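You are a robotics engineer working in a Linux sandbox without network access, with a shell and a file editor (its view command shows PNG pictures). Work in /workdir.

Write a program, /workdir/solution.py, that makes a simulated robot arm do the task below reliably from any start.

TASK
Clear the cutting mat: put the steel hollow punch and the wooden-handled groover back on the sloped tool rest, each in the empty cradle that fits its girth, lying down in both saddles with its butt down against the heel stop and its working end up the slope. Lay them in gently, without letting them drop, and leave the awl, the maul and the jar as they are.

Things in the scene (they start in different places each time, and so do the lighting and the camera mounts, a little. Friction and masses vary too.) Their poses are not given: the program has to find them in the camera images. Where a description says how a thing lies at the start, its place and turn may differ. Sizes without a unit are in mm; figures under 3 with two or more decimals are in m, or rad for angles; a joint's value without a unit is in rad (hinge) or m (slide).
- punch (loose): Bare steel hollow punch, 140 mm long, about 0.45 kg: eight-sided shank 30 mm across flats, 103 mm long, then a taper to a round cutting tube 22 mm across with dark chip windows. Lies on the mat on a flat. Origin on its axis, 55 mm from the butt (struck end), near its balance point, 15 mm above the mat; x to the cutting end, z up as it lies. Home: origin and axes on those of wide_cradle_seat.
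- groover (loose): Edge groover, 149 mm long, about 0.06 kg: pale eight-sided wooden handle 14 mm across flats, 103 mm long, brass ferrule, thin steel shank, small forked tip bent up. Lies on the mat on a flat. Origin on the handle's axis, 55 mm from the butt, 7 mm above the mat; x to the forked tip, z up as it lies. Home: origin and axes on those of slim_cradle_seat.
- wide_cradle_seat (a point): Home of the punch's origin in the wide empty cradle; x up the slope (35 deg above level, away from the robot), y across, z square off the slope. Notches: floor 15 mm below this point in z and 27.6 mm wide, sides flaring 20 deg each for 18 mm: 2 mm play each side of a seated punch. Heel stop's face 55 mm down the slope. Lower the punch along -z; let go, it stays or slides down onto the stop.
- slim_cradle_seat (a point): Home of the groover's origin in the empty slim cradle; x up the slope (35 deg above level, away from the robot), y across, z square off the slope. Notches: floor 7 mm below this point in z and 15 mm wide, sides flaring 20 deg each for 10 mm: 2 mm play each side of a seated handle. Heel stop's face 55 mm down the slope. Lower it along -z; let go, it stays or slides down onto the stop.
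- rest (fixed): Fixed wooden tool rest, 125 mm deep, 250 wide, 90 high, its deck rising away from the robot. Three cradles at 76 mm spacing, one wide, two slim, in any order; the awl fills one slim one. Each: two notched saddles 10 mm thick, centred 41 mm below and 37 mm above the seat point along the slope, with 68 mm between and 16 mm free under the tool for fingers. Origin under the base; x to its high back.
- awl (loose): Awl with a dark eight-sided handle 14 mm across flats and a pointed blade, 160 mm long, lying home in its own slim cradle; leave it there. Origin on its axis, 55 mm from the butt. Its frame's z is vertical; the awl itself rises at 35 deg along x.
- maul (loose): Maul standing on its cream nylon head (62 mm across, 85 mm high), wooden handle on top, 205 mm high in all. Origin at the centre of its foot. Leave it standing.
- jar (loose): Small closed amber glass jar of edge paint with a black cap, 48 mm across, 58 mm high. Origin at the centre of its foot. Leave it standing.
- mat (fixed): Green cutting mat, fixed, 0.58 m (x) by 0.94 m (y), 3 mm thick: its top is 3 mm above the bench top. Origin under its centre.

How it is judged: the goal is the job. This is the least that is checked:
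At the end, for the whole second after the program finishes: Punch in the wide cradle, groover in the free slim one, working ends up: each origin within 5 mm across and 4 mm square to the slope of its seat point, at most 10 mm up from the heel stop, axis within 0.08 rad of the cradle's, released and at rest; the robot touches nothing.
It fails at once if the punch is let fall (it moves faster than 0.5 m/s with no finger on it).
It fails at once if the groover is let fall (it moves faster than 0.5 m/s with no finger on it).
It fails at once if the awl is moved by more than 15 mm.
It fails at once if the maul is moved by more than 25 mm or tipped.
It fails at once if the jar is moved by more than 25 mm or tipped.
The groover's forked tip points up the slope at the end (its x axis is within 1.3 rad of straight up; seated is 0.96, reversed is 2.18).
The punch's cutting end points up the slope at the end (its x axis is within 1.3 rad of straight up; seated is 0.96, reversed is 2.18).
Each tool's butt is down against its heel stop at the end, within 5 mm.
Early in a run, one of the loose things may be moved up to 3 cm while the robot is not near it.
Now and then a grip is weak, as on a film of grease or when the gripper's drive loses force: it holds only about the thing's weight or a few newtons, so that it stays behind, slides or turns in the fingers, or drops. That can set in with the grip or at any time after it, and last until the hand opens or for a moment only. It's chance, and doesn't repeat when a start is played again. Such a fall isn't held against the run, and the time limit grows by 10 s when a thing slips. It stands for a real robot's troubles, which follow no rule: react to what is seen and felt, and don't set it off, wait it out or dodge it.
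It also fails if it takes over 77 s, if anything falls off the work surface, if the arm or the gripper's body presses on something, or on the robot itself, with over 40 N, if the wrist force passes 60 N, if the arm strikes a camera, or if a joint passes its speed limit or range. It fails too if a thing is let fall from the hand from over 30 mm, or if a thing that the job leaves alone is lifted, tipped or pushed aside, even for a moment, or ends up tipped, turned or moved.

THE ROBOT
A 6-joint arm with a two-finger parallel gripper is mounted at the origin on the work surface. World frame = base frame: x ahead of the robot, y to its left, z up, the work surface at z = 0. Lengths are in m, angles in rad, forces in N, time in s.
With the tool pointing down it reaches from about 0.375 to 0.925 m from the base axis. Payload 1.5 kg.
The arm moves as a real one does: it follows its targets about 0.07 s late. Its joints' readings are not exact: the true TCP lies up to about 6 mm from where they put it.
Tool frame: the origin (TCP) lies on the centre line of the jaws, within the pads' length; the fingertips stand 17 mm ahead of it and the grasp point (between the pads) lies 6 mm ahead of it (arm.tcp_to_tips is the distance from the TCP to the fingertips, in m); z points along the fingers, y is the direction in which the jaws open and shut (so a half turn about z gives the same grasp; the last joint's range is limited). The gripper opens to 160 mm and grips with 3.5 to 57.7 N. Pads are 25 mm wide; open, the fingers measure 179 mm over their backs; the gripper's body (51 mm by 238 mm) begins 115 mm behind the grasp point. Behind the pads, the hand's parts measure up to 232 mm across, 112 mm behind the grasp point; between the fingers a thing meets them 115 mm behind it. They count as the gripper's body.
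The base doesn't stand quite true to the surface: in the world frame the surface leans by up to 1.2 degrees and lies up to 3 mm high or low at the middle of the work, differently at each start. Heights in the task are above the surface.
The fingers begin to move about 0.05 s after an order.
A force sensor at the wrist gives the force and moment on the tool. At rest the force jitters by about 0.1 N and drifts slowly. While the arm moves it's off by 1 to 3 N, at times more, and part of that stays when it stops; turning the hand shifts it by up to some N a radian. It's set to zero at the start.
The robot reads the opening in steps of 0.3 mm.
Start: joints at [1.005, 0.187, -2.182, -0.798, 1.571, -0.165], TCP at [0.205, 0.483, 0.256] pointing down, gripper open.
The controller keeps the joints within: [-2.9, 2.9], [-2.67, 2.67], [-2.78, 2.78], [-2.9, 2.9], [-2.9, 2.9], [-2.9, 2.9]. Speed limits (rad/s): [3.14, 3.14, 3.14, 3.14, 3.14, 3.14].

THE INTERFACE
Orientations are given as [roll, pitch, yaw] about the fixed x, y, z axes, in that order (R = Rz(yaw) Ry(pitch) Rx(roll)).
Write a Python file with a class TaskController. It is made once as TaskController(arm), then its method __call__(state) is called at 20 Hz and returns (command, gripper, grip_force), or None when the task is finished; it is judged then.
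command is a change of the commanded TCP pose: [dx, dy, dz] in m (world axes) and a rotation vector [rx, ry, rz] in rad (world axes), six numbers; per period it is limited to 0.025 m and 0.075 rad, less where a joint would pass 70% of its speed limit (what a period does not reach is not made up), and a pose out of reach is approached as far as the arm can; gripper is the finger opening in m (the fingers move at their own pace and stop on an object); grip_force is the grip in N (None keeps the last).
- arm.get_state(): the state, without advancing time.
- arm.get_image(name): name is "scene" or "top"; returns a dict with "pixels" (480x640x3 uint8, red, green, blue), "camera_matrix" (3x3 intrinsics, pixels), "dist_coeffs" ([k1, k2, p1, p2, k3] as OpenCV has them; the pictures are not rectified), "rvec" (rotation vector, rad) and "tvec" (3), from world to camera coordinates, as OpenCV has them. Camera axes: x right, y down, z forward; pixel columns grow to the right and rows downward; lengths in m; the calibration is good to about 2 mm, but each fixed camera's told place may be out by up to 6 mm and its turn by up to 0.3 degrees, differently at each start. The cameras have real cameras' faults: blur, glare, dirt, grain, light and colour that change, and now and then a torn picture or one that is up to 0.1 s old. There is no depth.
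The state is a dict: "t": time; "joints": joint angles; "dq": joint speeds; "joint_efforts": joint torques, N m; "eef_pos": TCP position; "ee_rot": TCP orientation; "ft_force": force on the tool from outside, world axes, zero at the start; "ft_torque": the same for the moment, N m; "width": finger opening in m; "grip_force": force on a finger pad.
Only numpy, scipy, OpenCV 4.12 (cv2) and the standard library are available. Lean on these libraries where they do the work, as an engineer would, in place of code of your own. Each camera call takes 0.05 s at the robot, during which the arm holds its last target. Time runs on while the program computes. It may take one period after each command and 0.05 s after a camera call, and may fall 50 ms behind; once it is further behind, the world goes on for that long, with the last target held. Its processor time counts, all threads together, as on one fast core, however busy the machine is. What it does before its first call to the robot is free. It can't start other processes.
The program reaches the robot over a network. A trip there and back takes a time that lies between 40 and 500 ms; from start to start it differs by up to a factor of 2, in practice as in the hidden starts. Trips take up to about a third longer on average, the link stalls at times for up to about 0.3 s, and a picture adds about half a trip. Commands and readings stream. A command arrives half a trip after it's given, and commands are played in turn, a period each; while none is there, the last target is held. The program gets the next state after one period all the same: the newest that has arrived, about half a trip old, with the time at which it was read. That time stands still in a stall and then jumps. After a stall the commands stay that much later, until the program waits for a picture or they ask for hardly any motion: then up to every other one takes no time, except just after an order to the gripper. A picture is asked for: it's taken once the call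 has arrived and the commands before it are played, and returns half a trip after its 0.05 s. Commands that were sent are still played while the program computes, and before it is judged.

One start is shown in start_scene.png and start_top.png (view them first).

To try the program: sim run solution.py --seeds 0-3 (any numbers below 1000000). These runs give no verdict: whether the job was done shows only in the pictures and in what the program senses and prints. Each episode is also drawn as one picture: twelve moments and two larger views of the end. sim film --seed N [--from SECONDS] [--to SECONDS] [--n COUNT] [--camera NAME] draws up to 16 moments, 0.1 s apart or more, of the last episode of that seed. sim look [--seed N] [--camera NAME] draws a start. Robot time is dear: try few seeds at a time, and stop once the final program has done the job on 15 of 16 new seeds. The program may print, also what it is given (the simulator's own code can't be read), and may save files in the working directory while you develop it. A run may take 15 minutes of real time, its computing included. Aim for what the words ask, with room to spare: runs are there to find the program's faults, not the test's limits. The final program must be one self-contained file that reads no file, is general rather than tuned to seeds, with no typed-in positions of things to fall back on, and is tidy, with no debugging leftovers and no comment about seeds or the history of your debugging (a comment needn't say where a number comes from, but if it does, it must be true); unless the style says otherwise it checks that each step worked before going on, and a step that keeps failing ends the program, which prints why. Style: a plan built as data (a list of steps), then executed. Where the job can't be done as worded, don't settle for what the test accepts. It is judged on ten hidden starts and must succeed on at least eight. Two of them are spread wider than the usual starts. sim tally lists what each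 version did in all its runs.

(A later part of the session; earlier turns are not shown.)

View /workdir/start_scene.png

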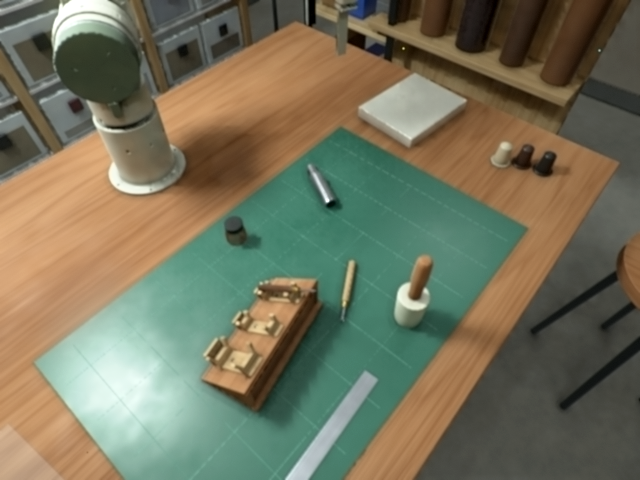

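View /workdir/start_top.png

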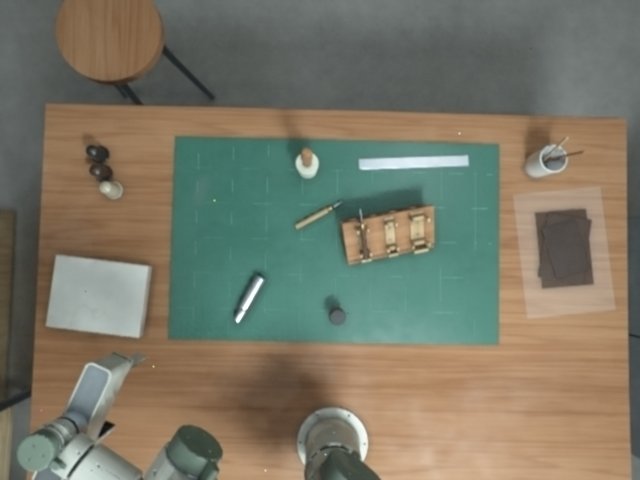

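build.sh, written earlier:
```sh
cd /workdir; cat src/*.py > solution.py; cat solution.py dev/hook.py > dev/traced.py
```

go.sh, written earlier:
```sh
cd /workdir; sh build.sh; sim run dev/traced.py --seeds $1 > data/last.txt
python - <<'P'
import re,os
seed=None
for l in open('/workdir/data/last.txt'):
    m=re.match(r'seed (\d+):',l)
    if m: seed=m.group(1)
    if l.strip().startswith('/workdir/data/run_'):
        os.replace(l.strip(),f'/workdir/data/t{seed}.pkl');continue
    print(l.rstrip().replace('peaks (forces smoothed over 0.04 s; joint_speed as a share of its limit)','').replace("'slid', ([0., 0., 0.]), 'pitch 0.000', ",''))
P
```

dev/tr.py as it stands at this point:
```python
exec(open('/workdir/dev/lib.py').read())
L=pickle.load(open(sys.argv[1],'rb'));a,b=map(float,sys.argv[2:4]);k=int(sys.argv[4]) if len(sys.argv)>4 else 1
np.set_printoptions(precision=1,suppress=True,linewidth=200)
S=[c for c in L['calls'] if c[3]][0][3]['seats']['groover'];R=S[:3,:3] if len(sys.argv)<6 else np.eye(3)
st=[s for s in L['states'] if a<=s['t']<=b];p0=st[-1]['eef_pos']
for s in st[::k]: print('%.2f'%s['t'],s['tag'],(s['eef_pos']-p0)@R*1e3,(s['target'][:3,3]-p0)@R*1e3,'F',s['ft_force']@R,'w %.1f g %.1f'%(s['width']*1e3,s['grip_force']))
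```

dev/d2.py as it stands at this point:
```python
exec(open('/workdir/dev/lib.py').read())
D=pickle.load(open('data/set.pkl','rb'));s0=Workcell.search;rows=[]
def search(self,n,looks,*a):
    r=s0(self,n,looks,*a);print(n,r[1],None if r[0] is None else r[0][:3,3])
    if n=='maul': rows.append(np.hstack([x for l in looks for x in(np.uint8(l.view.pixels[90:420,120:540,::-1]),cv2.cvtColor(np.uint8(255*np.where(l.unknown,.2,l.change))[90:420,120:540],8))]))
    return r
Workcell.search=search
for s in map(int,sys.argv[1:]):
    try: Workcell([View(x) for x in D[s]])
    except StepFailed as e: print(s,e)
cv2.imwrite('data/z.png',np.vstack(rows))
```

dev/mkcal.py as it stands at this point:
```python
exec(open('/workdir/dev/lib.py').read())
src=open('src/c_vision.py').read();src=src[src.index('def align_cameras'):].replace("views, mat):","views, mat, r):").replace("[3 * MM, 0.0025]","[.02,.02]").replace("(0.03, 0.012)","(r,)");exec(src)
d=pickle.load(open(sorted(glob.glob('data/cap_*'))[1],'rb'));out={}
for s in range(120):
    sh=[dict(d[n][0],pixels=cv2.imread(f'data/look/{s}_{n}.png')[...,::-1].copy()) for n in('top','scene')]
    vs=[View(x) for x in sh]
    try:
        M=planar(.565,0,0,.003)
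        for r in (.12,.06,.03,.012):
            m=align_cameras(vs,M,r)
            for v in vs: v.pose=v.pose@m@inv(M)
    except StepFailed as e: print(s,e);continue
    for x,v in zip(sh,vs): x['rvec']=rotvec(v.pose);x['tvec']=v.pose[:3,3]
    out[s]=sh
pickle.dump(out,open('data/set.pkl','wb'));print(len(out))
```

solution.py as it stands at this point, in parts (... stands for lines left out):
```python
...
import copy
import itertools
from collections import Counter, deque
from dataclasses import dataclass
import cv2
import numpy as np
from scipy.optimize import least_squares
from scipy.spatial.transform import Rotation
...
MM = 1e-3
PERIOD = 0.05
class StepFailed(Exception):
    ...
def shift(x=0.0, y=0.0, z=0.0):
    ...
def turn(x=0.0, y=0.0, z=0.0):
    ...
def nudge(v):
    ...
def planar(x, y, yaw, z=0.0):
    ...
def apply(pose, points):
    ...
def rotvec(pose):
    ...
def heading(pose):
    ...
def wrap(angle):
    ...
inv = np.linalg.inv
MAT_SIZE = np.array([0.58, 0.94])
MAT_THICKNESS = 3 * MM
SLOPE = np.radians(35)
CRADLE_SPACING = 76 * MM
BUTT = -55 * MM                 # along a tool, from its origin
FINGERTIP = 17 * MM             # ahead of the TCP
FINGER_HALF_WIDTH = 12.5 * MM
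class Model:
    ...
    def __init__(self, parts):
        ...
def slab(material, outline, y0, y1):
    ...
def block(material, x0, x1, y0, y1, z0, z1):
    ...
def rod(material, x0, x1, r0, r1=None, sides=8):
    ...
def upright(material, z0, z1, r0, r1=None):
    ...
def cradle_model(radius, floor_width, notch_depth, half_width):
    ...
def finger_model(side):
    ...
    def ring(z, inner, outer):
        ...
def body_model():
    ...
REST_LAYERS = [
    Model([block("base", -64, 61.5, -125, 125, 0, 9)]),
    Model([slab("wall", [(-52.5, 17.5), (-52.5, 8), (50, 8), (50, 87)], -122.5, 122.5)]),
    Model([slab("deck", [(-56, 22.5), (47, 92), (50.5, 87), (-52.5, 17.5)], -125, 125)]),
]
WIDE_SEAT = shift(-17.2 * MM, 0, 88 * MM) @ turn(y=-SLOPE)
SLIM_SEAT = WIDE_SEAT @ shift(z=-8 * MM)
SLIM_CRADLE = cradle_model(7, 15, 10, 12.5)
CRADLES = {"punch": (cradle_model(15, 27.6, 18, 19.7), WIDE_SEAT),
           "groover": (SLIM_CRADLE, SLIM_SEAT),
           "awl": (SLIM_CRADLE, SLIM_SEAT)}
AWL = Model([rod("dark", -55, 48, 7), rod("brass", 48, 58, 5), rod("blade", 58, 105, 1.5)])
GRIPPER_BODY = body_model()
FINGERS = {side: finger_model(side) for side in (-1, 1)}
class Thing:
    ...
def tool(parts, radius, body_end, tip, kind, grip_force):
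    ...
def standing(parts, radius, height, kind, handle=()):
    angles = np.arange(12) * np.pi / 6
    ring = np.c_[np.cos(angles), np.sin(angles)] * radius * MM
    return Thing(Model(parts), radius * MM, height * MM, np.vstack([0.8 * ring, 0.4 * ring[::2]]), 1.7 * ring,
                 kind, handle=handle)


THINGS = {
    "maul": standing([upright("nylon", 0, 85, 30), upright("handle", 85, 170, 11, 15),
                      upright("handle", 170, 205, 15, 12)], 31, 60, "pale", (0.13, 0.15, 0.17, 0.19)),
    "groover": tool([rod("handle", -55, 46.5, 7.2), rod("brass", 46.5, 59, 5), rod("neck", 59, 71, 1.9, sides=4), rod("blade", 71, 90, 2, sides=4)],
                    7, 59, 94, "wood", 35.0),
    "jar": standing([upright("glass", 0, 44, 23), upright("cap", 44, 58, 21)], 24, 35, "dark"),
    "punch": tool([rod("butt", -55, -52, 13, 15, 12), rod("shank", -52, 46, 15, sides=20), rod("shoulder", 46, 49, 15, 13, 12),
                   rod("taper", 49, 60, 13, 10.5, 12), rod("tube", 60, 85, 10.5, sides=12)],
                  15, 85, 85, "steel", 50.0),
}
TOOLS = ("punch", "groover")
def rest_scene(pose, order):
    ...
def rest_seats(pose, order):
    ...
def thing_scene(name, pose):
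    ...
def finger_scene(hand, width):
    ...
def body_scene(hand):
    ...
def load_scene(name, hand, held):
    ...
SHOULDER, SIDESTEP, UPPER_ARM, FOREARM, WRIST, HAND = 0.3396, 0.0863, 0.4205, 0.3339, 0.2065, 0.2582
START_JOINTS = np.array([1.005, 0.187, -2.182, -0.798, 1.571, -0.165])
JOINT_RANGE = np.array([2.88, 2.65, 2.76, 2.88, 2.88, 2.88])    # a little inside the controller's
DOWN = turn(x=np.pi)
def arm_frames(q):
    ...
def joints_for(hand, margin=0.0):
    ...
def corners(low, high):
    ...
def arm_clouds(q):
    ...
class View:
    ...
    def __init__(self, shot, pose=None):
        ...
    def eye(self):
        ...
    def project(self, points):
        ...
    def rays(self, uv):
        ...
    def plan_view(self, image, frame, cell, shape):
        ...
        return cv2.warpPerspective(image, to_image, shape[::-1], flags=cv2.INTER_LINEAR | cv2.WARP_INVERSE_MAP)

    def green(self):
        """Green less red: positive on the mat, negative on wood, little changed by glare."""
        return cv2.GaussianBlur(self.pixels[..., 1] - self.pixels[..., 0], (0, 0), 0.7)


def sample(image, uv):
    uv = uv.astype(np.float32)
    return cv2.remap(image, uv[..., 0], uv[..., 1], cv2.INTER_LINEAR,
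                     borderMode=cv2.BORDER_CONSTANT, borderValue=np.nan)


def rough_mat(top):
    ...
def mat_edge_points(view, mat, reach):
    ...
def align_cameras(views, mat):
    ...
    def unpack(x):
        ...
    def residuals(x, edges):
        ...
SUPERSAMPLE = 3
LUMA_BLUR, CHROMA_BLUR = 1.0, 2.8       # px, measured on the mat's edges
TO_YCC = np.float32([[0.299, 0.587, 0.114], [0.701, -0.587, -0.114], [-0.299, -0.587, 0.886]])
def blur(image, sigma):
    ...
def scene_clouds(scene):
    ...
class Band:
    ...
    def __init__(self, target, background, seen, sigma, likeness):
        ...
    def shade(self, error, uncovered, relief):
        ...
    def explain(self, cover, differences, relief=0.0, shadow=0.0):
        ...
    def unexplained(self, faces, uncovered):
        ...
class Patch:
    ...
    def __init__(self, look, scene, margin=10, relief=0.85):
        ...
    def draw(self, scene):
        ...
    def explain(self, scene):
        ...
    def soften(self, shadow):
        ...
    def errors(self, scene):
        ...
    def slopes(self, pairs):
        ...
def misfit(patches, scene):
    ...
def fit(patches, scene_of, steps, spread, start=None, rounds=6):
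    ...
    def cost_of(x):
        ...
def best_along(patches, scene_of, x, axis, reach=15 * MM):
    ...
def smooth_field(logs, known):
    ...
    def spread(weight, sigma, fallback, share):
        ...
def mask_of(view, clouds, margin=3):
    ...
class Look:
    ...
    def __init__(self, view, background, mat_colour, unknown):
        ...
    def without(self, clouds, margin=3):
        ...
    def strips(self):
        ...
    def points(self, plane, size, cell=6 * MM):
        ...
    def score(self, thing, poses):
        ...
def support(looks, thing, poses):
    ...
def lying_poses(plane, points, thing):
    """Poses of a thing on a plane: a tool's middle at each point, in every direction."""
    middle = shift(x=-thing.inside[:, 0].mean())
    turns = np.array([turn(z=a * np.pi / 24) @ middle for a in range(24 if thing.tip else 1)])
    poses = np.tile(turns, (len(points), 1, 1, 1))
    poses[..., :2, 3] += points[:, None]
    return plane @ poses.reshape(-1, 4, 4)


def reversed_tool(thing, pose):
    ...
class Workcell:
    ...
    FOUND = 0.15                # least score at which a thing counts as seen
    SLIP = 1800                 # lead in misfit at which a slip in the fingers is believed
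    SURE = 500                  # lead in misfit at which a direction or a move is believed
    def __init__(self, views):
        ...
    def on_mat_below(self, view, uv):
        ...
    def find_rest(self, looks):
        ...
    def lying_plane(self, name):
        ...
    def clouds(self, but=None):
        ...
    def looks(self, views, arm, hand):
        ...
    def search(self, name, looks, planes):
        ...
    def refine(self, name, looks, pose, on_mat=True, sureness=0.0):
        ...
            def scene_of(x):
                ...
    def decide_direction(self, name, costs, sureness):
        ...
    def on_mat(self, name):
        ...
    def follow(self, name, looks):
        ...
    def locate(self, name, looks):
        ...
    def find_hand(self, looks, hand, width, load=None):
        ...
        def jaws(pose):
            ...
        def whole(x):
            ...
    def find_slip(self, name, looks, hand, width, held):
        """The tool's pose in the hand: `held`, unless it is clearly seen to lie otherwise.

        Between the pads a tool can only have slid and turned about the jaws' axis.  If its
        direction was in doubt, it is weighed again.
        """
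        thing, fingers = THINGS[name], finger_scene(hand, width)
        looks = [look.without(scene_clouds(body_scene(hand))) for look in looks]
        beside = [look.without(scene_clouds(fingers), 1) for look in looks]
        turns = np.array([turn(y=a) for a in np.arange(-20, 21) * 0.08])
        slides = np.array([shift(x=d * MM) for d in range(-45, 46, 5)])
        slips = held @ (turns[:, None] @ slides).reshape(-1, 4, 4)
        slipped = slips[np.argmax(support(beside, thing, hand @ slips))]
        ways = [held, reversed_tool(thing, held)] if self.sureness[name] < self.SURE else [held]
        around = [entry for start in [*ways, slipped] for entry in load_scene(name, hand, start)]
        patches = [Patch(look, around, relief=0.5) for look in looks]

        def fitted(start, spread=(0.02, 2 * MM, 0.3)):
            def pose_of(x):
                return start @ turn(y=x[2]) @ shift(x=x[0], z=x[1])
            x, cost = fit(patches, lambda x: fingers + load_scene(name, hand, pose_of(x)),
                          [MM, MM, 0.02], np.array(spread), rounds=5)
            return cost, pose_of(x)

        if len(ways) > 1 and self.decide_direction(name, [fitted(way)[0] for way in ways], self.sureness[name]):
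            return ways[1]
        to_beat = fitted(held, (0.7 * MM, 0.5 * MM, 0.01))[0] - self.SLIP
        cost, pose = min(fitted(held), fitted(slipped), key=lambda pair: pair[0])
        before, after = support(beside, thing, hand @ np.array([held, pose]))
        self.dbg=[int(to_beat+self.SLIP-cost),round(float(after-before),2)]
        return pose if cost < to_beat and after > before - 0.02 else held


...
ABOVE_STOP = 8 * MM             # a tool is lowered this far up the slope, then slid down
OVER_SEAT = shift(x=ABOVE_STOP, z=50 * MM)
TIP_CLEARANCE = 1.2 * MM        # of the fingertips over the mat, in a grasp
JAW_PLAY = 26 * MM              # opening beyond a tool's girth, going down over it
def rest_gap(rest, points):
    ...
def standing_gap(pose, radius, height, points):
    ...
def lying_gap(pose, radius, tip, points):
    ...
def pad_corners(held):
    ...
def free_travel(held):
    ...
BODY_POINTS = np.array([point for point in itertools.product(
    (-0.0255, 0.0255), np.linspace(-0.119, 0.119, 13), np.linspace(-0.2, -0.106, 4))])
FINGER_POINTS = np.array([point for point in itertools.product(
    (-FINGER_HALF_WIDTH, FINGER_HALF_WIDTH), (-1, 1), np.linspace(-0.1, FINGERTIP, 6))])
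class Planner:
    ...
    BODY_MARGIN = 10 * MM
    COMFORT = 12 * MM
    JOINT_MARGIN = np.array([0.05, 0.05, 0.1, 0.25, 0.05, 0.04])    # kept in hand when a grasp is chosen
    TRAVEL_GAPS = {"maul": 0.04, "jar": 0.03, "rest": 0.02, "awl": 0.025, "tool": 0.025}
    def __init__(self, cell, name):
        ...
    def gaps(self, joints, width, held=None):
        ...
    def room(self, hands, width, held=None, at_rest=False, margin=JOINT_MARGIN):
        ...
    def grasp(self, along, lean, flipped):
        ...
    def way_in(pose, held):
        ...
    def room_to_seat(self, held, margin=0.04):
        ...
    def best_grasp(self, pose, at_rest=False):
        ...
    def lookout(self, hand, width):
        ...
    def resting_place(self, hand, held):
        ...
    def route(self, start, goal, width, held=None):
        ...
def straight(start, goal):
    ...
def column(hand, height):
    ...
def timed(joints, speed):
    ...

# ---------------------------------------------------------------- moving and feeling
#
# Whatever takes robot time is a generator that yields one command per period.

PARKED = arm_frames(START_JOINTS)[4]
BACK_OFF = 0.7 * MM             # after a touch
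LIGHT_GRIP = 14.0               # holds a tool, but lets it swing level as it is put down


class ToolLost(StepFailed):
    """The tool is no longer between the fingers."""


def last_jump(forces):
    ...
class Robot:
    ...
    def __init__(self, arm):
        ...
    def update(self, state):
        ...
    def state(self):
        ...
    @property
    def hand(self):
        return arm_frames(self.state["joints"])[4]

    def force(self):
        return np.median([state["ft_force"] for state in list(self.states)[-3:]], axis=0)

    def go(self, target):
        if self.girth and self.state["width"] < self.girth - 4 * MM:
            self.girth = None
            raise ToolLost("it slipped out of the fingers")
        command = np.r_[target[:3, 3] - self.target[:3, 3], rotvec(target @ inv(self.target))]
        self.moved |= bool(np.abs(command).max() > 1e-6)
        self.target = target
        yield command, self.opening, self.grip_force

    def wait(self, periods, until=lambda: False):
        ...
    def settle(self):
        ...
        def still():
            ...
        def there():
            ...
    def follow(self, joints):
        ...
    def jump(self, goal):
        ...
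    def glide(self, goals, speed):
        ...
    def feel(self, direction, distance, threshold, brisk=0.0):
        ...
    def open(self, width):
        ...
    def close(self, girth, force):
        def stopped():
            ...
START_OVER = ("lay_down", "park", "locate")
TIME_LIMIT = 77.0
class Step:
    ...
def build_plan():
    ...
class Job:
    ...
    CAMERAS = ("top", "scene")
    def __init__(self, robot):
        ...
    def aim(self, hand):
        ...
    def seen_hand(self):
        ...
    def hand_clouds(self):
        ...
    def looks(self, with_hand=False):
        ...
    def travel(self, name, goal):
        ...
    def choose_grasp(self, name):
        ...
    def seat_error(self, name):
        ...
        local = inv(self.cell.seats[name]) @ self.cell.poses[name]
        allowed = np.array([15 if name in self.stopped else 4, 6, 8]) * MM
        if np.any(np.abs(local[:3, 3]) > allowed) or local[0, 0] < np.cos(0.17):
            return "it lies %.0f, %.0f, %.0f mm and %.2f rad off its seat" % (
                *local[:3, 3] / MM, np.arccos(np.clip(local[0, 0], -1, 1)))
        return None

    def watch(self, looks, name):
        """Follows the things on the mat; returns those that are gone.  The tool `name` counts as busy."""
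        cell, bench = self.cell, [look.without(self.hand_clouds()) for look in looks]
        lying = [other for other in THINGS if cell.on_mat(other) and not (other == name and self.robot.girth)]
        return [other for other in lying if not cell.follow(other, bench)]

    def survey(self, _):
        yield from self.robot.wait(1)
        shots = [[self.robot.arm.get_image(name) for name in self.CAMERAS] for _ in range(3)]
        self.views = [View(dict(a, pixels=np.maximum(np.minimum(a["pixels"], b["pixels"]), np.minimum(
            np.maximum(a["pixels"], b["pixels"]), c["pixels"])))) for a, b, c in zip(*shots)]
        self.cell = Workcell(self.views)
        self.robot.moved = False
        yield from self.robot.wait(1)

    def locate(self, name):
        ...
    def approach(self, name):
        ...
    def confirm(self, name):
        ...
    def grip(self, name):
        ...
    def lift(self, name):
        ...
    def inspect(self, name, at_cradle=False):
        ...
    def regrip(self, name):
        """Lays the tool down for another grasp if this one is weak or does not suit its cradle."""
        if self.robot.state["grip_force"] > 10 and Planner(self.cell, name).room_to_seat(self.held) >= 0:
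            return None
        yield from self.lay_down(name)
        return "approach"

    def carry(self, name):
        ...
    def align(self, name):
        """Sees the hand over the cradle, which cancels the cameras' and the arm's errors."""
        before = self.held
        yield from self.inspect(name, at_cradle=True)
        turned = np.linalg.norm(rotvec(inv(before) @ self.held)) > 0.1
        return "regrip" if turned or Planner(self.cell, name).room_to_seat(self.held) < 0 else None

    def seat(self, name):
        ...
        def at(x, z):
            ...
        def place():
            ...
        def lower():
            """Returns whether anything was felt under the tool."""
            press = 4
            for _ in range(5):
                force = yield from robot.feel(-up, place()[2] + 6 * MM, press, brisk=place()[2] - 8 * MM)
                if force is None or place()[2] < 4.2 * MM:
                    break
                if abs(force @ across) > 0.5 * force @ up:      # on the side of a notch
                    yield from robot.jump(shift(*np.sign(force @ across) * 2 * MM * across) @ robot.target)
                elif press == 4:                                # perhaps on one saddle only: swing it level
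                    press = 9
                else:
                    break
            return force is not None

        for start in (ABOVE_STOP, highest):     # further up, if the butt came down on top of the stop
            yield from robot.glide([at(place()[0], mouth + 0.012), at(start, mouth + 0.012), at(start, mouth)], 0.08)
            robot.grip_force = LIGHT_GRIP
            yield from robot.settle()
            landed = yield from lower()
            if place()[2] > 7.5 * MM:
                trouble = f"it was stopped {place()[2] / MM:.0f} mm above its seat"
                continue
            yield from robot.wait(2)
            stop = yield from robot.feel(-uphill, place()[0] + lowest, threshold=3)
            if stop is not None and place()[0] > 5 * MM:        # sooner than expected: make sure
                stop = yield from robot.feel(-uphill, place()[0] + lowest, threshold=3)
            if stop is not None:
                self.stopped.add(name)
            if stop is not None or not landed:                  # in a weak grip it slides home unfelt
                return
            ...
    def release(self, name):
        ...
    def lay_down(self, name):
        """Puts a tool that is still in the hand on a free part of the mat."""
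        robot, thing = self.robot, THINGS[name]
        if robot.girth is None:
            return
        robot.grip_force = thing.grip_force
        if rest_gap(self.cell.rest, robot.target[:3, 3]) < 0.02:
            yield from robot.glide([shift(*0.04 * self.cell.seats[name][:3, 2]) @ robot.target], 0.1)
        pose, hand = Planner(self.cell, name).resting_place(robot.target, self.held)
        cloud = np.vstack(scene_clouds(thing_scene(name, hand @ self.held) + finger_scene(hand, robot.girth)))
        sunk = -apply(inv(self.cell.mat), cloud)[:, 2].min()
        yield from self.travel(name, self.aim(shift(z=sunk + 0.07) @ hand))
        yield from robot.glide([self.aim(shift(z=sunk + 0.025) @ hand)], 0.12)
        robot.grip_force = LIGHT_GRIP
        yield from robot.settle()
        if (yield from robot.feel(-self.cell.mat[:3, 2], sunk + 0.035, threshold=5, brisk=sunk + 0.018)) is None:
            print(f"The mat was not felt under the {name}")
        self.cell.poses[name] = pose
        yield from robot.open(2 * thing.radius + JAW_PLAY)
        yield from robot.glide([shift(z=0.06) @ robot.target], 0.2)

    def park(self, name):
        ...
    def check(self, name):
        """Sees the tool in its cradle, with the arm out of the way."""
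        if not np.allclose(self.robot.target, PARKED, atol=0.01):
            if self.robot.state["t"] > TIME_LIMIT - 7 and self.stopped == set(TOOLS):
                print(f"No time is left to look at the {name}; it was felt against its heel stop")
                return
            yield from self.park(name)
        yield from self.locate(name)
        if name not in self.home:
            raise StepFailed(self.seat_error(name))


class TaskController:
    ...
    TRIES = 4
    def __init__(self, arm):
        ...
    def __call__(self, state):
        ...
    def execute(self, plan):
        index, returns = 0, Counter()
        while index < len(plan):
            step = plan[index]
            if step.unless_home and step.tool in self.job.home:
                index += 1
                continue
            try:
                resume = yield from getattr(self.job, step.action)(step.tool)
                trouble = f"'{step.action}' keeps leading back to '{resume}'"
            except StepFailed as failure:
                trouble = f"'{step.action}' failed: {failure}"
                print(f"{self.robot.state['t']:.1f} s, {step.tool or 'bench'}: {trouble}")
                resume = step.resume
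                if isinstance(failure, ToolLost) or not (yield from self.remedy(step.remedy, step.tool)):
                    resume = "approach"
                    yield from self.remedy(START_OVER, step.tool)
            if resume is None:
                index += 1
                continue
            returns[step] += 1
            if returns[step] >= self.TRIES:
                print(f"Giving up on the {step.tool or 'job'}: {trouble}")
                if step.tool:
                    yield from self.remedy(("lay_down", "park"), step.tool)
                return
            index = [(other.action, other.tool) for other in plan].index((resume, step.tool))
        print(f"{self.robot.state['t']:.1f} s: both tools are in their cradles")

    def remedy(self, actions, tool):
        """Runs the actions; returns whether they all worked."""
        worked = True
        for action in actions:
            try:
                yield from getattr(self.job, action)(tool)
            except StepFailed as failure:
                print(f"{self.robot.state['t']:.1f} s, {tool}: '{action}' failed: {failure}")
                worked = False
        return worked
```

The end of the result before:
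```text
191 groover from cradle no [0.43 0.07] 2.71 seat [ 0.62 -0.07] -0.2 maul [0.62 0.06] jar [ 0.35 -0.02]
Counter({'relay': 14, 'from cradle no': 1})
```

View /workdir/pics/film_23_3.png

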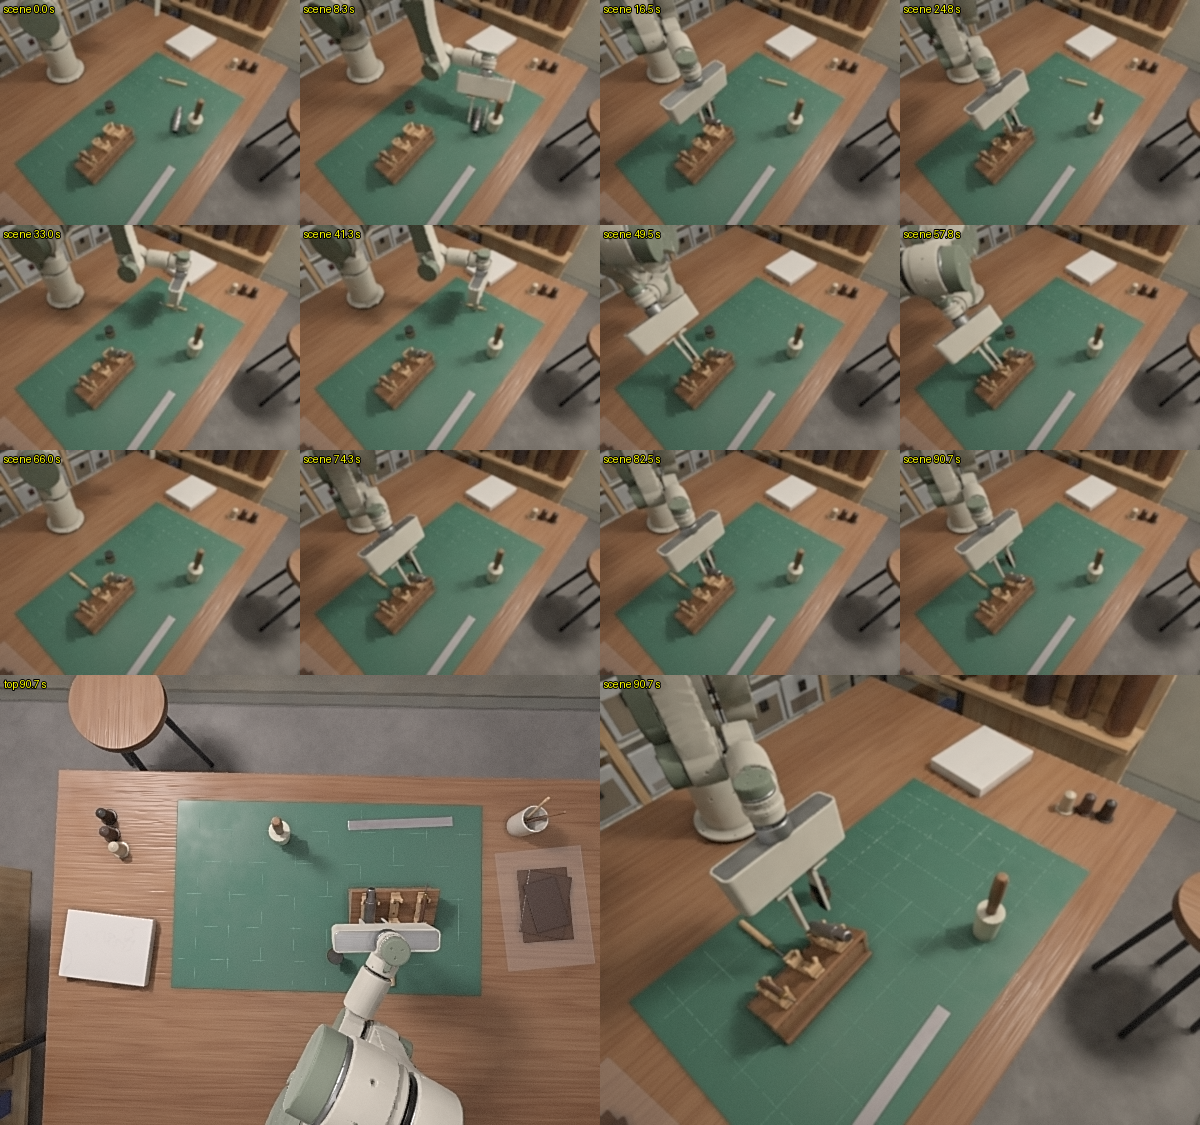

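```bash
cd /workdir && export OPENBLAS_NUM_THREADS=1; cp data/t3.pkl data/fall3.pkl; python - <<'E'
exec(open('/workdir/dev/lib.py').read())
L=load('data/fall3.pkl');c=L['cell']
call=[x for x in L['calls'] if x[0]=='check'][0];looks,hand,st=looks_at(L,call,True)
print(c.locate('groover',looks),c.poses['groover'],c.on_mat('groover'),c.sureness)
P=Planner(c,'groover');h=P.best_grasp(c.poses['groover'],not c.on_mat('groover'));print(h,None if h is None else P.room_to_seat(h))
cv2.imwrite('data/z.png',np.hstack([show(Patch(l,thing_scene('groover',c.poses['groover']),25),thing_scene('groover',c.poses['groover']),350) for l in looks]))
E
```

View /workdir/data/z.png

```bash
cd /workdir && export OPENBLAS_NUM_THREADS=1; cat >> dev/hook.py <<'E'

_al=Job.align;_done=set()
def _inj(s,t):
    r=yield from _al(s,t)
    if r is None and t not in _done:
        _done.add(t)
        if t=='groover': s.held=s.held@shift(x=.012);print('inject slide')
        else: s.held=s.held@turn(y=.2);print('inject pitch')
    return r
Job.align=_inj
E
sh dev/go.sh 3; cp dev/hook0.py dev/hook.py
```

```text
True [[ 1.   -0.03 -0.02  0.36]
 [ 0.03  1.   -0.   -0.2 ]
 [ 0.02  0.    1.    0.  ]
 [ 0.    0.    0.    1.  ]] True {'maul': np.float64(0.0), 'groover': np.float64(1635.1450743284363), 'jar': np.float64(0.0), 'punch': np.float64(1753.5272771118398)}
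[[ 0.99  0.   -0.15 -0.  ]
 [ 0.   -1.    0.    0.  ]
 [-0.15 -0.   -0.99  0.01]
 [ 0.    0.    0.    1.  ]] 0.03586436975937665
```

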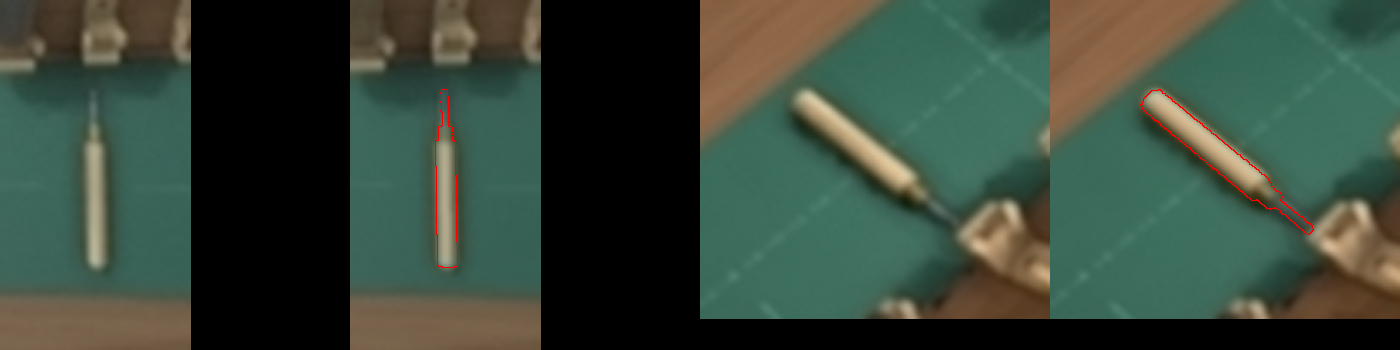

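```text
seed 3: ran (61.03 s, 5.38 s of it while the program computed)
  : {'wrist_N': 22.05, 'joint_speed': 0.5}
  printed:
    0.0-3.0 survey None (('punch', 'groover', 'awl'), ([ 539.6, -191. ]), {'maul': 0, 'groover': 1505, 'jar': 0, 'punch': 1753})
    4.9-5.8 confirm punch (([676.9, 119.1,  18.3]), 2.01, 'lean 0.60 flip 0', ([0.4, 1.8, 3.1]))
    5.8-10.4 grip punch (([0.3, 1.8, 4.8]), 29.9)
    11.4-12.2 inspect punch ('off', ([0.3, 1.8, 4.8]), 'grip 49', [1174, 0.0], 1753)
    14.9-16.3 inspect punch ('off', ([ 1.6, -2.2,  5.4]), 'grip 50', [0, 0.0], 1753)
    inject pitch
    16.3-25.1 seat punch (([-2.3, -0.2,  2.3]), [(19.4, ([-2.4,  0.7,  4.3])), (22.2, ([-8. ,  2.1, 11.8])), (25.1, ([4. , 0.4, 0.5]))])
    27.7-28.6 confirm groover (([527.9, 328.4,   8.1]), -2.79, 'lean -0.00 flip 1', ([ 2.8, -0.9,  6.7]))
    28.6-32.1 grip groover (([ 2.9, -0.9,  3.3]), 13.7)
    33.1-34.0 inspect groover ('off', ([ 2.9, -0.9,  3.3]), 'grip 35', [621, 0.03], 1505)
    37.8-39.0 inspect groover ('off', ([ 1.9, -1.6,  3.6]), 'grip 35', [1043, 0.08], 1505)
    inject slide
    39.0-53.5 seat groover (([10.9, -0.1,  4. ]), [(42.2, ([-3.2, -0.1,  3. ])), (43.2, ([-7.8,  1.9,  6.8])), (46.4, None), (48.8, ([-3.4,  0.2,  3.9])), (50.3, ([-10.3,   0.7,   6.6])), (52.4, ([ 7.1,  0.9, -2.1])), (53.5, ([ 3.2, -0.9,  0.2]))])
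    54.5-59.2 check punch (([ 0.3, -1.1,  3.6]), ([ -0. , -38.1,   9.6]))
    59.2-59.2 check groover (([ 2.7, -1.3,  1.2]), ([ -0. , -20.2, -15.3]))
    59.2 s: both tools are in their cradles
seed 3 drawn, picture: /workdir/pics/film_24_3.png
1 run
```

```bash
cd /workdir && export OPENBLAS_NUM_THREADS=1; python - <<'E'
exec(open('dev/sub.py').read())
sub('src/e_cell.py',[("        self.dbg=[int(to_beat+self.SLIP-cost),round(float(after-before),2)]\n","")])
sub('src/g_task.py',[
("self.state[\"width\"] < self.girth - 4 * MM","self.state[\"width\"] < 2 * MM"),
("LIGHT_GRIP = 14.0               # holds a tool, but lets it swing level as it is put down\n","LIGHT_GRIP = 14.0               # N; holds a tool, but lets it swing level as it is put down\nTOUCH, PRESS = 4.0, 9.0         # N; to feel a support under a tool, and to swing the tool level on it\n"),
("press = 4\n","press = TOUCH\n"),("elif press == 4:    ","elif press == TOUCH:"),("press = 9\n","press = PRESS\n"),
("sunk + 0.035, threshold=5, brisk=sunk + 0.018)) is None:\n            print(f\"The mat was not felt under the {name}\")","sunk + 0.035, PRESS, brisk=sunk + 0.018)) is None:\n            robot.say(name, \"the mat was not felt under it\")"),
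("    def go(self",'''    def say(self, subject, news):
        print(f"{self.state['t']:.1f} s, {subject or 'job'}: {news}")

    def go(self'''),
("    def watch(self",'''    def well_held(self, name):
        """Whether the tool is held firmly on its flats, and so that it can go into its cradle."""
        state = self.robot.state
        return (state["grip_force"] > 10 and abs(state["width"] - self.robot.girth) < 3 * MM
                and Planner(self.cell, name).room_to_seat(self.held) >= 0)

    def watch(self'''),
(("        if self.robot.state[\"grip_force\"] > 10","        yield from self.lay_down(name)\n        return"),'''        if self.well_held(name):
            return None
        self.robot.say(name, "laying it down for a better grasp")
'''),
("if turned or Planner(self.cell, name).room_to_seat(self.held) < 0 else None","if turned or not self.well_held(name) else None"),
("                self.stopped.add(name)\n","                self.stopped.add(name)\n                robot.say(name, \"heel stop felt, %.0f, %.0f, %.0f mm from where it was expected\" % tuple(place() / MM))\n"),
("print(f\"No time is left to look at the {name}; it was felt against its heel stop\")","self.robot.say(name, \"no time is left to look at it\")"),
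("            raise StepFailed(self.seat_error(name))\n","            raise StepFailed(self.seat_error(name))\n        self.robot.say(name, \"seen in its cradle\")\n"),
("print(f\"{self.robot.state['t']:.1f} s, {step.tool or 'bench'}: {trouble}\")","self.robot.say(step.tool, trouble)"),
("print(f\"Giving up on the {step.tool or 'job'}: {trouble}\")","self.robot.say(step.tool, f\"giving up, as {trouble}\")"),
("print(f\"{self.robot.state['t']:.1f} s: both tools are in their cradles\")","self.robot.say(None, \"finished\")"),
("print(f\"{self.robot.state['t']:.1f} s, {tool}: '{action}' failed: {failure}\")","self.robot.say(tool, f\"'{action}' failed: {failure}\")"),
('''"""Follows the things on the mat; returns those that are gone.  The tool `name` counts as busy."""''','''"""Follows the things on the mat, except `name` if it is in the hand; returns those that are gone."""'''),
(("        self.views = [View(dict(a, pixels","        self.cell = Workcell"),'''        self.views = [View(dict(a, pixels=middle(a["pixels"], b["pixels"], c["pixels"]))) for a, b, c in zip(*shots)]
'''),
])
sub('src/c_vision.py',[("def sample(",'''def middle(a, b, c):
    """The median of three pictures, which takes out tears and some of the grain."""
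    return np.maximum(np.minimum(a, b), np.minimum(np.maximum(a, b), c))


def sample(''')])
sub('src/e_cell.py',[("    middle = shift(x=-thing.inside[:, 0].mean())\n    turns = np.array([turn(z=a * np.pi / 24) @ middle","    centred = shift(x=-thing.inside[:, 0].mean())\n    turns = np.array([turn(z=a * np.pi / 24) @ centred")])
sub('src/b_models.py',[(('    "groover": tool([rod','    "jar"'),'''    "groover": tool([rod("handle", -55, 46.5, 7.2), rod("brass", 46.5, 59, 5),
                     rod("neck", 59, 71, 1.9, sides=4), rod("blade", 71, 90, 2, sides=4)], 7, 59, 94, "wood", 35.0),
'''),(('    "punch": tool([rod','}\nTOOLS'),'''    "punch": tool([rod("butt", -55, -52, 13, 15, 12), rod("shank", -52, 46, 15, sides=20),
                   rod("shoulder", 46, 49, 15, 13, 12), rod("taper", 49, 60, 13, 10.5, 12),
                   rod("tube", 60, 85, 10.5, sides=12)], 15, 85, 85, "steel", 50.0),
''')])
E
sh build.sh; awk 'length>120{print FILENAME": "FNR": "length}' src/*; python -m pyflakes solution.py 2>&1 | head; python - <<'E'
import re,ast
s=open('/workdir/solution.py').read();t=ast.parse(s)
names={n.name for n in ast.walk(t) if isinstance(n,(ast.FunctionDef,ast.ClassDef))}|{n.id for n in ast.walk(t) if isinstance(n,ast.Name) and isinstance(n.ctx,ast.Store)}|{n.attr for n in ast.walk(t) if isinstance(n,ast.Attribute) and isinstance(n.ctx,ast.Store)}
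print([n for n in names if len(re.findall(r'\b%s\b'%n,s))<2])
E
sed -n '/^class Robot/,/^class TaskController/p' solution.py
```

```text
['__call__', 'wrap']
class Robot:
    """Motion, touch and gripper, in poses as the joints' readings give them."""

    def __init__(self, arm):
        self.arm = arm
        self.target = PARKED
        self.states = deque([arm.get_state()], maxlen=8)
        self.opening, self.grip_force = 0.06, 20.0
        self.girth = None           # of what is being held
        self.moved = True

    def update(self, state):
        if state["t"] > self.states[-1]["t"]:
            self.states.append(state)

    @property
    def state(self):
        return self.states[-1]

    @property
    def hand(self):
        return arm_frames(self.state["joints"])[4]

    def force(self):
        return np.median([state["ft_force"] for state in list(self.states)[-3:]], axis=0)

    def say(self, subject, news):
        print(f"{self.state['t']:.1f} s, {subject or 'job'}: {news}")

    def go(self, target):
        if self.girth and self.state["width"] < 2 * MM:
            self.girth = None
            raise ToolLost("it slipped out of the fingers")
        command = np.r_[target[:3, 3] - self.target[:3, 3], rotvec(target @ inv(self.target))]
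        self.moved |= bool(np.abs(command).max() > 1e-6)
        self.target = target
        yield command, self.opening, self.grip_force

    def wait(self, periods, until=lambda: False):
        for _ in range(periods):
            yield from self.go(self.target)
            if until():
                return True
        return False

    def settle(self):
        """Waits for the arm to stand at its target; adopts its pose if it stops elsewhere."""
        def still():
            return np.ptp([state["eef_pos"] for state in list(self.states)[-4:]], axis=0).max() < 0.5 * MM

        def there():
            error = inv(self.target) @ self.hand
            return still() and np.linalg.norm(error[:3, 3]) < 2 * MM and np.linalg.norm(rotvec(error)) < 0.01

        yield from self.wait(3)
        if not (yield from self.wait(36, there)) and still():
            self.target = self.hand

    def follow(self, joints):
        """Plays a timed joint path; backs off and fails if the hand runs into something."""
        forces = [self.force()]
        for q in joints:
            yield from self.go(arm_frames(q)[4])
            forces.append(self.state["ft_force"])
            if np.linalg.norm(last_jump(forces)) > 22:
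                yield from self.jump(arm_frames(self.states[-4]["joints"])[4])
                raise StepFailed("the hand ran into something")

    def jump(self, goal):
        """Takes the target back to a pose nearby as fast as the controller allows."""
        start = self.target
        move, swing = goal[:3, 3] - start[:3, 3], rotvec(inv(start) @ goal)
        count = 1 + int(max(np.linalg.norm(move) / 0.02, np.linalg.norm(swing) / 0.06))
        for u in np.arange(1, count + 1) / count:
            yield from self.go(shift(*u * move) @ start @ turn(*u * swing))

    def glide(self, goals, speed):
        """Moves in straight lines through the given poses."""
        legs = [straight(a, b) for a, b in zip([self.target, *goals], goals)]
        if any(leg is None for leg in legs):
            raise StepFailed("the way is out of the arm's reach")
        yield from self.follow(timed(np.vstack(legs), speed))

    def feel(self, direction, distance, threshold, brisk=0.0):
        """Creeps along a direction until it is resisted by `threshold`, and rests just short of the touch.

        The first `brisk` of the distance is taken faster.  The target never runs far ahead
        of the arm, which bounds the force when the link stalls.  Returns the force of the
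        touch, or None if the whole distance was free.
        """
        start, origin, forces = self.target, self.state["eef_pos"], [self.force()]
        sent, spare, progress = 0.0, 8, []
        for _ in range(int(distance / (0.1 * MM)) + 40):
            speed, lead = (0.018, 5.5 * MM) if sent < brisk else (0.0065, 2 * MM)
            progress.append((self.state["eef_pos"] - origin) @ direction)
            sent = max(sent, min(sent + speed * PERIOD, distance, progress[-1] + lead))
            yield from self.go(shift(*sent * direction) @ start)
            forces.append(self.state["ft_force"])
            total = forces[-1] - forces[0]
            resistance = max(-last_jump(forces) @ direction, -total @ direction - 2)
            blocked = len(progress) > 24 and progress[-1] - progress[-20] < 0.3 * MM
            if resistance > threshold or blocked or np.linalg.norm(total) > 15:
                reached = (self.state["eef_pos"] - start[:3, 3]) @ direction
                yield from self.jump(shift(*(reached - BACK_OFF) * direction) @ start)
                yield from self.wait(3)
                yield from self.wait(11, lambda: (forces[0] - self.force()) @ direction < 0.6 * threshold)
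                return total
            spare -= sent >= distance
            if spare < 0:
                break
        return None

    def open(self, width):
        self.opening, self.girth = width, None
        if not (yield from self.wait(40, lambda: abs(self.state["width"] - width) < 4 * MM)):
            raise StepFailed("the fingers did not open")

    def close(self, girth, force):
        def stopped():
            widths = [state["width"] for state in list(self.states)[-3:]]
            return np.ptp(widths) < 0.5 * MM and widths[-1] < girth + 12 * MM

        self.opening, self.grip_force = 0.0, force
        yield from self.wait(40, stopped)
        if abs(self.state["width"] - girth) > 3 * MM:
            raise StepFailed(f"the fingers closed to {self.state['width'] / MM:.0f} mm, not on its flats")
        self.girth = girth


# ---------------------------------------------------------------- the job

START_OVER = ("lay_down", "park", "locate")
TIME_LIMIT = 77.0


@dataclass(frozen=True)
class Step:
    """An action on a tool.  If it fails, the `remedy` actions run and the plan goes on at `resume`."""
    action: str
    tool: str = None
    remedy: tuple = START_OVER
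    resume: str = "approach"
    unless_home: bool = True    # passed over once the tool is in its cradle


def build_plan():
    plan = [Step("survey", remedy=(), resume="survey")]
    for name in TOOLS:
        plan += [Step("approach", name),
                 Step("confirm", name),
                 Step("grip", name),
                 Step("lift", name),
                 Step("inspect", name),
                 Step("regrip", name),
                 Step("carry", name),
                 Step("align", name),
                 Step("seat", name, remedy=("lay_down",)),
                 Step("release", name)]
    return plan + [Step("check", name, unless_home=False) for name in TOOLS]


class Job:
    """The plan's actions.  Each checks its own result, and may name the step to go on with."""

    CAMERAS = ("top", "scene")

    def __init__(self, robot):
        self.robot = robot
        self.cell = self.views = None
        self.held = None            # the tool's pose in the hand, planned or seen
        self.offset = np.zeros(3)   # from the hand as its joints read to the hand as seen
        self.home = set()           # the tools that are in their cradles
        self.stopped = set()        # those that were felt to meet their heel stops

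    def aim(self, hand):
        """The pose to command for the hand to be seen at `hand`."""
        return shift(*-self.offset) @ hand

    def seen_hand(self):
        return shift(*self.offset) @ self.robot.hand

    def hand_clouds(self):
        hand = self.seen_hand()
        return scene_clouds(body_scene(hand) + finger_scene(hand, self.robot.state["width"]))

    def looks(self, with_hand=False):
        """Both cameras' pictures, taken anew if the arm has moved since the last."""
        robot = self.robot
        if robot.moved:
            yield from robot.settle()
            self.views = [View(robot.arm.get_image(name), pose) for name, pose in zip(self.CAMERAS, self.cell.cameras)]
            robot.update(robot.arm.get_state())
            robot.moved = False
        arm, hand = [cloud + self.offset for cloud in arm_clouds(robot.state["joints"])], self.hand_clouds()
        return self.cell.looks(self.views, arm if with_hand else arm + hand, hand)

    def travel(self, name, goal):
        robot = self.robot
        load = self.held if robot.girth else None
        yield from robot.follow(Planner(self.cell, name).route(robot.target, goal, robot.girth or robot.opening, load))

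    def choose_grasp(self, name):
        self.held = Planner(self.cell, name).best_grasp(self.cell.poses[name], not self.cell.on_mat(name))
        if self.held is None:
            raise StepFailed("there is no room to take hold of it")
        return [self.aim(hand) for hand in Planner.way_in(self.cell.poses[name], self.held)]

    def seat_error(self, name):
        """What is wrong with how the tool was last seen to lie in its cradle, if anything.

        Along the slope touch is much finer than sight, so there sight only counts without it.
        """
        local = inv(self.cell.seats[name]) @ self.cell.poses[name]
        allowed = np.array([15 if name in self.stopped else 4, 6, 8]) * MM
        if np.any(np.abs(local[:3, 3]) > allowed) or local[0, 0] < np.cos(0.17):
            return "it lies %.0f, %.0f, %.0f mm and %.2f rad off its seat" % (
                *local[:3, 3] / MM, np.arccos(np.clip(local[0, 0], -1, 1)))
        return None

    def well_held(self, name):
        """Whether the tool is held firmly on its flats, and so that it can go into its cradle."""
        state = self.robot.state
        return (state["grip_force"] > 10 and abs(state["width"] - self.robot.girth) < 3 * MM
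                and Planner(self.cell, name).room_to_seat(self.held) >= 0)

    def watch(self, looks, name):
        """Follows the things on the mat, except `name` if it is in the hand; returns those that are gone."""
        cell, bench = self.cell, [look.without(self.hand_clouds()) for look in looks]
        lying = [other for other in THINGS if cell.on_mat(other) and not (other == name and self.robot.girth)]
        return [other for other in lying if not cell.follow(other, bench)]

    def survey(self, _):
        yield from self.robot.wait(1)
        shots = [[self.robot.arm.get_image(name) for name in self.CAMERAS] for _ in range(3)]
        self.views = [View(dict(a, pixels=middle(a["pixels"], b["pixels"], c["pixels"]))) for a, b, c in zip(*shots)]
        self.cell = Workcell(self.views)
        self.robot.moved = False
        yield from self.robot.wait(1)

    def locate(self, name):
        looks = yield from self.looks()
        self.home.discard(name)
        if not self.cell.locate(name, looks):
            raise StepFailed("it is not to be seen")
        if not self.seat_error(name):
            self.home.add(name)

    def approach(self, name):
        if self.robot.girth:
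            raise StepFailed("the hand is not free")
        self.robot.opening = 2 * THINGS[name].radius + JAW_PLAY
        yield from self.travel(name, Planner(self.cell, name).lookout(self.choose_grasp(name)[0], self.robot.opening))

    def confirm(self, name):
        """Looks again, since things may have been moved, and sees where the hand really is."""
        cell, looks = self.cell, (yield from self.looks(with_hand=True))
        if name in self.watch(looks, name):
            raise StepFailed("it is no longer where it was")
        looks = [look.without(cell.clouds()) for look in looks]
        self.offset += cell.find_hand(looks, self.seen_hand(), self.robot.state["width"])
        over = self.choose_grasp(name)[0]
        error = inv(self.robot.target) @ over
        if np.linalg.norm(error[:3, 3]) > 0.01 or np.linalg.norm(rotvec(error)) > 0.1:
            yield from self.travel(name, over)

    def grip(self, name):
        robot, thing, pose = self.robot, THINGS[name], self.cell.poses[name]
        way, up = [self.aim(hand) for hand in Planner.way_in(pose, self.held)], pose[:3, 2]
        if self.cell.on_mat(name):
            yield from robot.glide([*way[1:-1], shift(*7 * MM * up) @ way[-1]], 0.2)
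            yield from robot.settle()
            if (yield from robot.feel(-up, 0.02, threshold=1.8)) is None:
                raise StepFailed("the fingertips did not find the mat")
            yield from robot.jump(shift(*(TIP_CLEARANCE - BACK_OFF) * up) @ robot.target)
            self.offset += (way[-1] - robot.target)[:3, 3] @ up * up
        else:
            yield from robot.glide([*way[1:-1], shift(*(2 * thing.radius + 6 * MM) * up) @ way[-1]], 0.15)
            yield from robot.settle()
            yield from robot.feel(-up, 2 * thing.radius + 6 * MM, threshold=2.5)
            if (robot.target - way[-1])[:3, 3] @ up > thing.radius:
                raise StepFailed("the fingers could not get round it")
        self.stopped.discard(name)
        yield from robot.close(2 * thing.radius, thing.grip_force)

    def lift(self, name):
        way = Planner.way_in(self.cell.poses[name], self.held)
        yield from self.robot.glide([self.aim(hand) for hand in way[-2::-1]], 0.2)

    def inspect(self, name, at_cradle=False):
        """Sees how the tool lies in the fingers and, at the cradle, where the fingers really are."""
        cell, looks = self.cell, (yield from self.looks(with_hand=True))
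        yield from self.robot.wait(1)
        if at_cradle:
            self.watch(looks, name)
        looks, width = [look.without(cell.clouds(but=name)) for look in looks], self.robot.state["width"]
        if at_cradle:
            self.offset += cell.find_hand(looks, self.seen_hand(), width, (name, self.held))
        self.held = cell.find_slip(name, looks, self.seen_hand(), width, self.held)

    def regrip(self, name):
        """Lays the tool down for another grasp if this one is weak or does not suit its cradle."""
        if self.well_held(name):
            return None
        self.robot.say(name, "laying it down for a better grasp")
        yield from self.lay_down(name)
        return "approach"

    def carry(self, name):
        yield from self.travel(name, self.aim(self.cell.seats[name] @ OVER_SEAT @ inv(self.held)))

    def align(self, name):
        """Sees the hand over the cradle, which cancels the cameras' and the arm's errors."""
        before = self.held
        yield from self.inspect(name, at_cradle=True)
        turned = np.linalg.norm(rotvec(inv(before) @ self.held)) > 0.1
        return "regrip" if turned or not self.well_held(name) else None

    def seat(self, name):
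        """Feels the tool down into both saddles, then down the slope to the heel stop."""
        robot, seat = self.robot, self.cell.seats[name]
        uphill, across, up = seat[:3, :3].T
        home, mouth = self.aim(seat @ inv(self.held)), THINGS[name].radius + 8 * MM
        lowest, highest = np.minimum(free_travel(self.held), [0.015, 0.017])

        def at(x, z):
            return shift(*x * uphill + z * up) @ home

        def place():
            return (robot.target - home)[:3, 3] @ seat[:3, :3]

        def lower():
            """Returns whether anything was felt under the tool."""
            press = TOUCH
            for _ in range(5):
                force = yield from robot.feel(-up, place()[2] + 6 * MM, press, brisk=place()[2] - 8 * MM)
                if force is None or place()[2] < 4.2 * MM:
                    break
                if abs(force @ across) > 0.5 * force @ up:      # on the side of a notch
                    yield from robot.jump(shift(*np.sign(force @ across) * 2 * MM * across) @ robot.target)
                elif press == TOUCH:                            # perhaps on one saddle only: swing it level
                    press = PRESS
                else:
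                    break
            return force is not None

        for start in (ABOVE_STOP, highest):     # further up, if the butt came down on top of the stop
            yield from robot.glide([at(place()[0], mouth + 0.012), at(start, mouth + 0.012), at(start, mouth)], 0.08)
            robot.grip_force = LIGHT_GRIP
            yield from robot.settle()
            landed = yield from lower()
            if place()[2] > 7.5 * MM:
                trouble = f"it was stopped {place()[2] / MM:.0f} mm above its seat"
                continue
            yield from robot.wait(2)
            stop = yield from robot.feel(-uphill, place()[0] + lowest, threshold=3)
            if stop is not None and place()[0] > 5 * MM:        # sooner than expected: make sure
                stop = yield from robot.feel(-uphill, place()[0] + lowest, threshold=3)
            if stop is not None:
                self.stopped.add(name)
                robot.say(name, "heel stop felt, %.0f, %.0f, %.0f mm from where it was expected" % tuple(place() / MM))
            if stop is not None or not landed:                  # in a weak grip it slides home unfelt
                return
            trouble = "the heel stop was not felt"
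        raise StepFailed(trouble)

    def release(self, name):
        robot = self.robot
        self.cell.poses[name] = self.cell.seats[name]
        yield from robot.open(2 * THINGS[name].radius + 0.018)
        yield from robot.glide([shift(*0.045 * self.cell.seats[name][:3, 2]) @ robot.target], 0.15)
        self.home.add(name)

    def lay_down(self, name):
        """Puts a tool that is still in the hand on a free part of the mat."""
        robot, thing = self.robot, THINGS[name]
        if robot.girth is None:
            return
        robot.grip_force = thing.grip_force
        if rest_gap(self.cell.rest, robot.target[:3, 3]) < 0.02:
            yield from robot.glide([shift(*0.04 * self.cell.seats[name][:3, 2]) @ robot.target], 0.1)
        pose, hand = Planner(self.cell, name).resting_place(robot.target, self.held)
        cloud = np.vstack(scene_clouds(thing_scene(name, hand @ self.held) + finger_scene(hand, robot.girth)))
        sunk = -apply(inv(self.cell.mat), cloud)[:, 2].min()
        yield from self.travel(name, self.aim(shift(z=sunk + 0.07) @ hand))
        yield from robot.glide([self.aim(shift(z=sunk + 0.025) @ hand)], 0.12)
        robot.grip_force = LIGHT_GRIP
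        yield from robot.settle()
        if (yield from robot.feel(-self.cell.mat[:3, 2], sunk + 0.035, PRESS, brisk=sunk + 0.018)) is None:
            robot.say(name, "the mat was not felt under it")
        self.cell.poses[name] = pose
        yield from robot.open(2 * thing.radius + JAW_PLAY)
        yield from robot.glide([shift(z=0.06) @ robot.target], 0.2)

    def park(self, name):
        """Takes the empty hand out of both cameras' way."""
        robot = self.robot
        if robot.girth:
            raise StepFailed("the hand is not free")
        if robot.opening == 0:
            yield from robot.open(2 * THINGS[name].radius + 0.018)
        height = apply(inv(self.cell.mat), robot.target[:3, 3])[2]
        if height < 0.07 or rest_gap(self.cell.rest, robot.target[:3, 3]) < 0.02:
            yield from robot.glide([robot.target @ shift(z=-0.05)], 0.15)
        yield from self.travel(name, PARKED)
        robot.moved = True

    def check(self, name):
        """Sees the tool in its cradle, with the arm out of the way."""
        if not np.allclose(self.robot.target, PARKED, atol=0.01):
            if self.robot.state["t"] > TIME_LIMIT - 7 and self.stopped == set(TOOLS):
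                self.robot.say(name, "no time is left to look at it")
                return
            yield from self.park(name)
        yield from self.locate(name)
        if name not in self.home:
            raise StepFailed(self.seat_error(name))
        self.robot.say(name, "seen in its cradle")


class TaskController:
```

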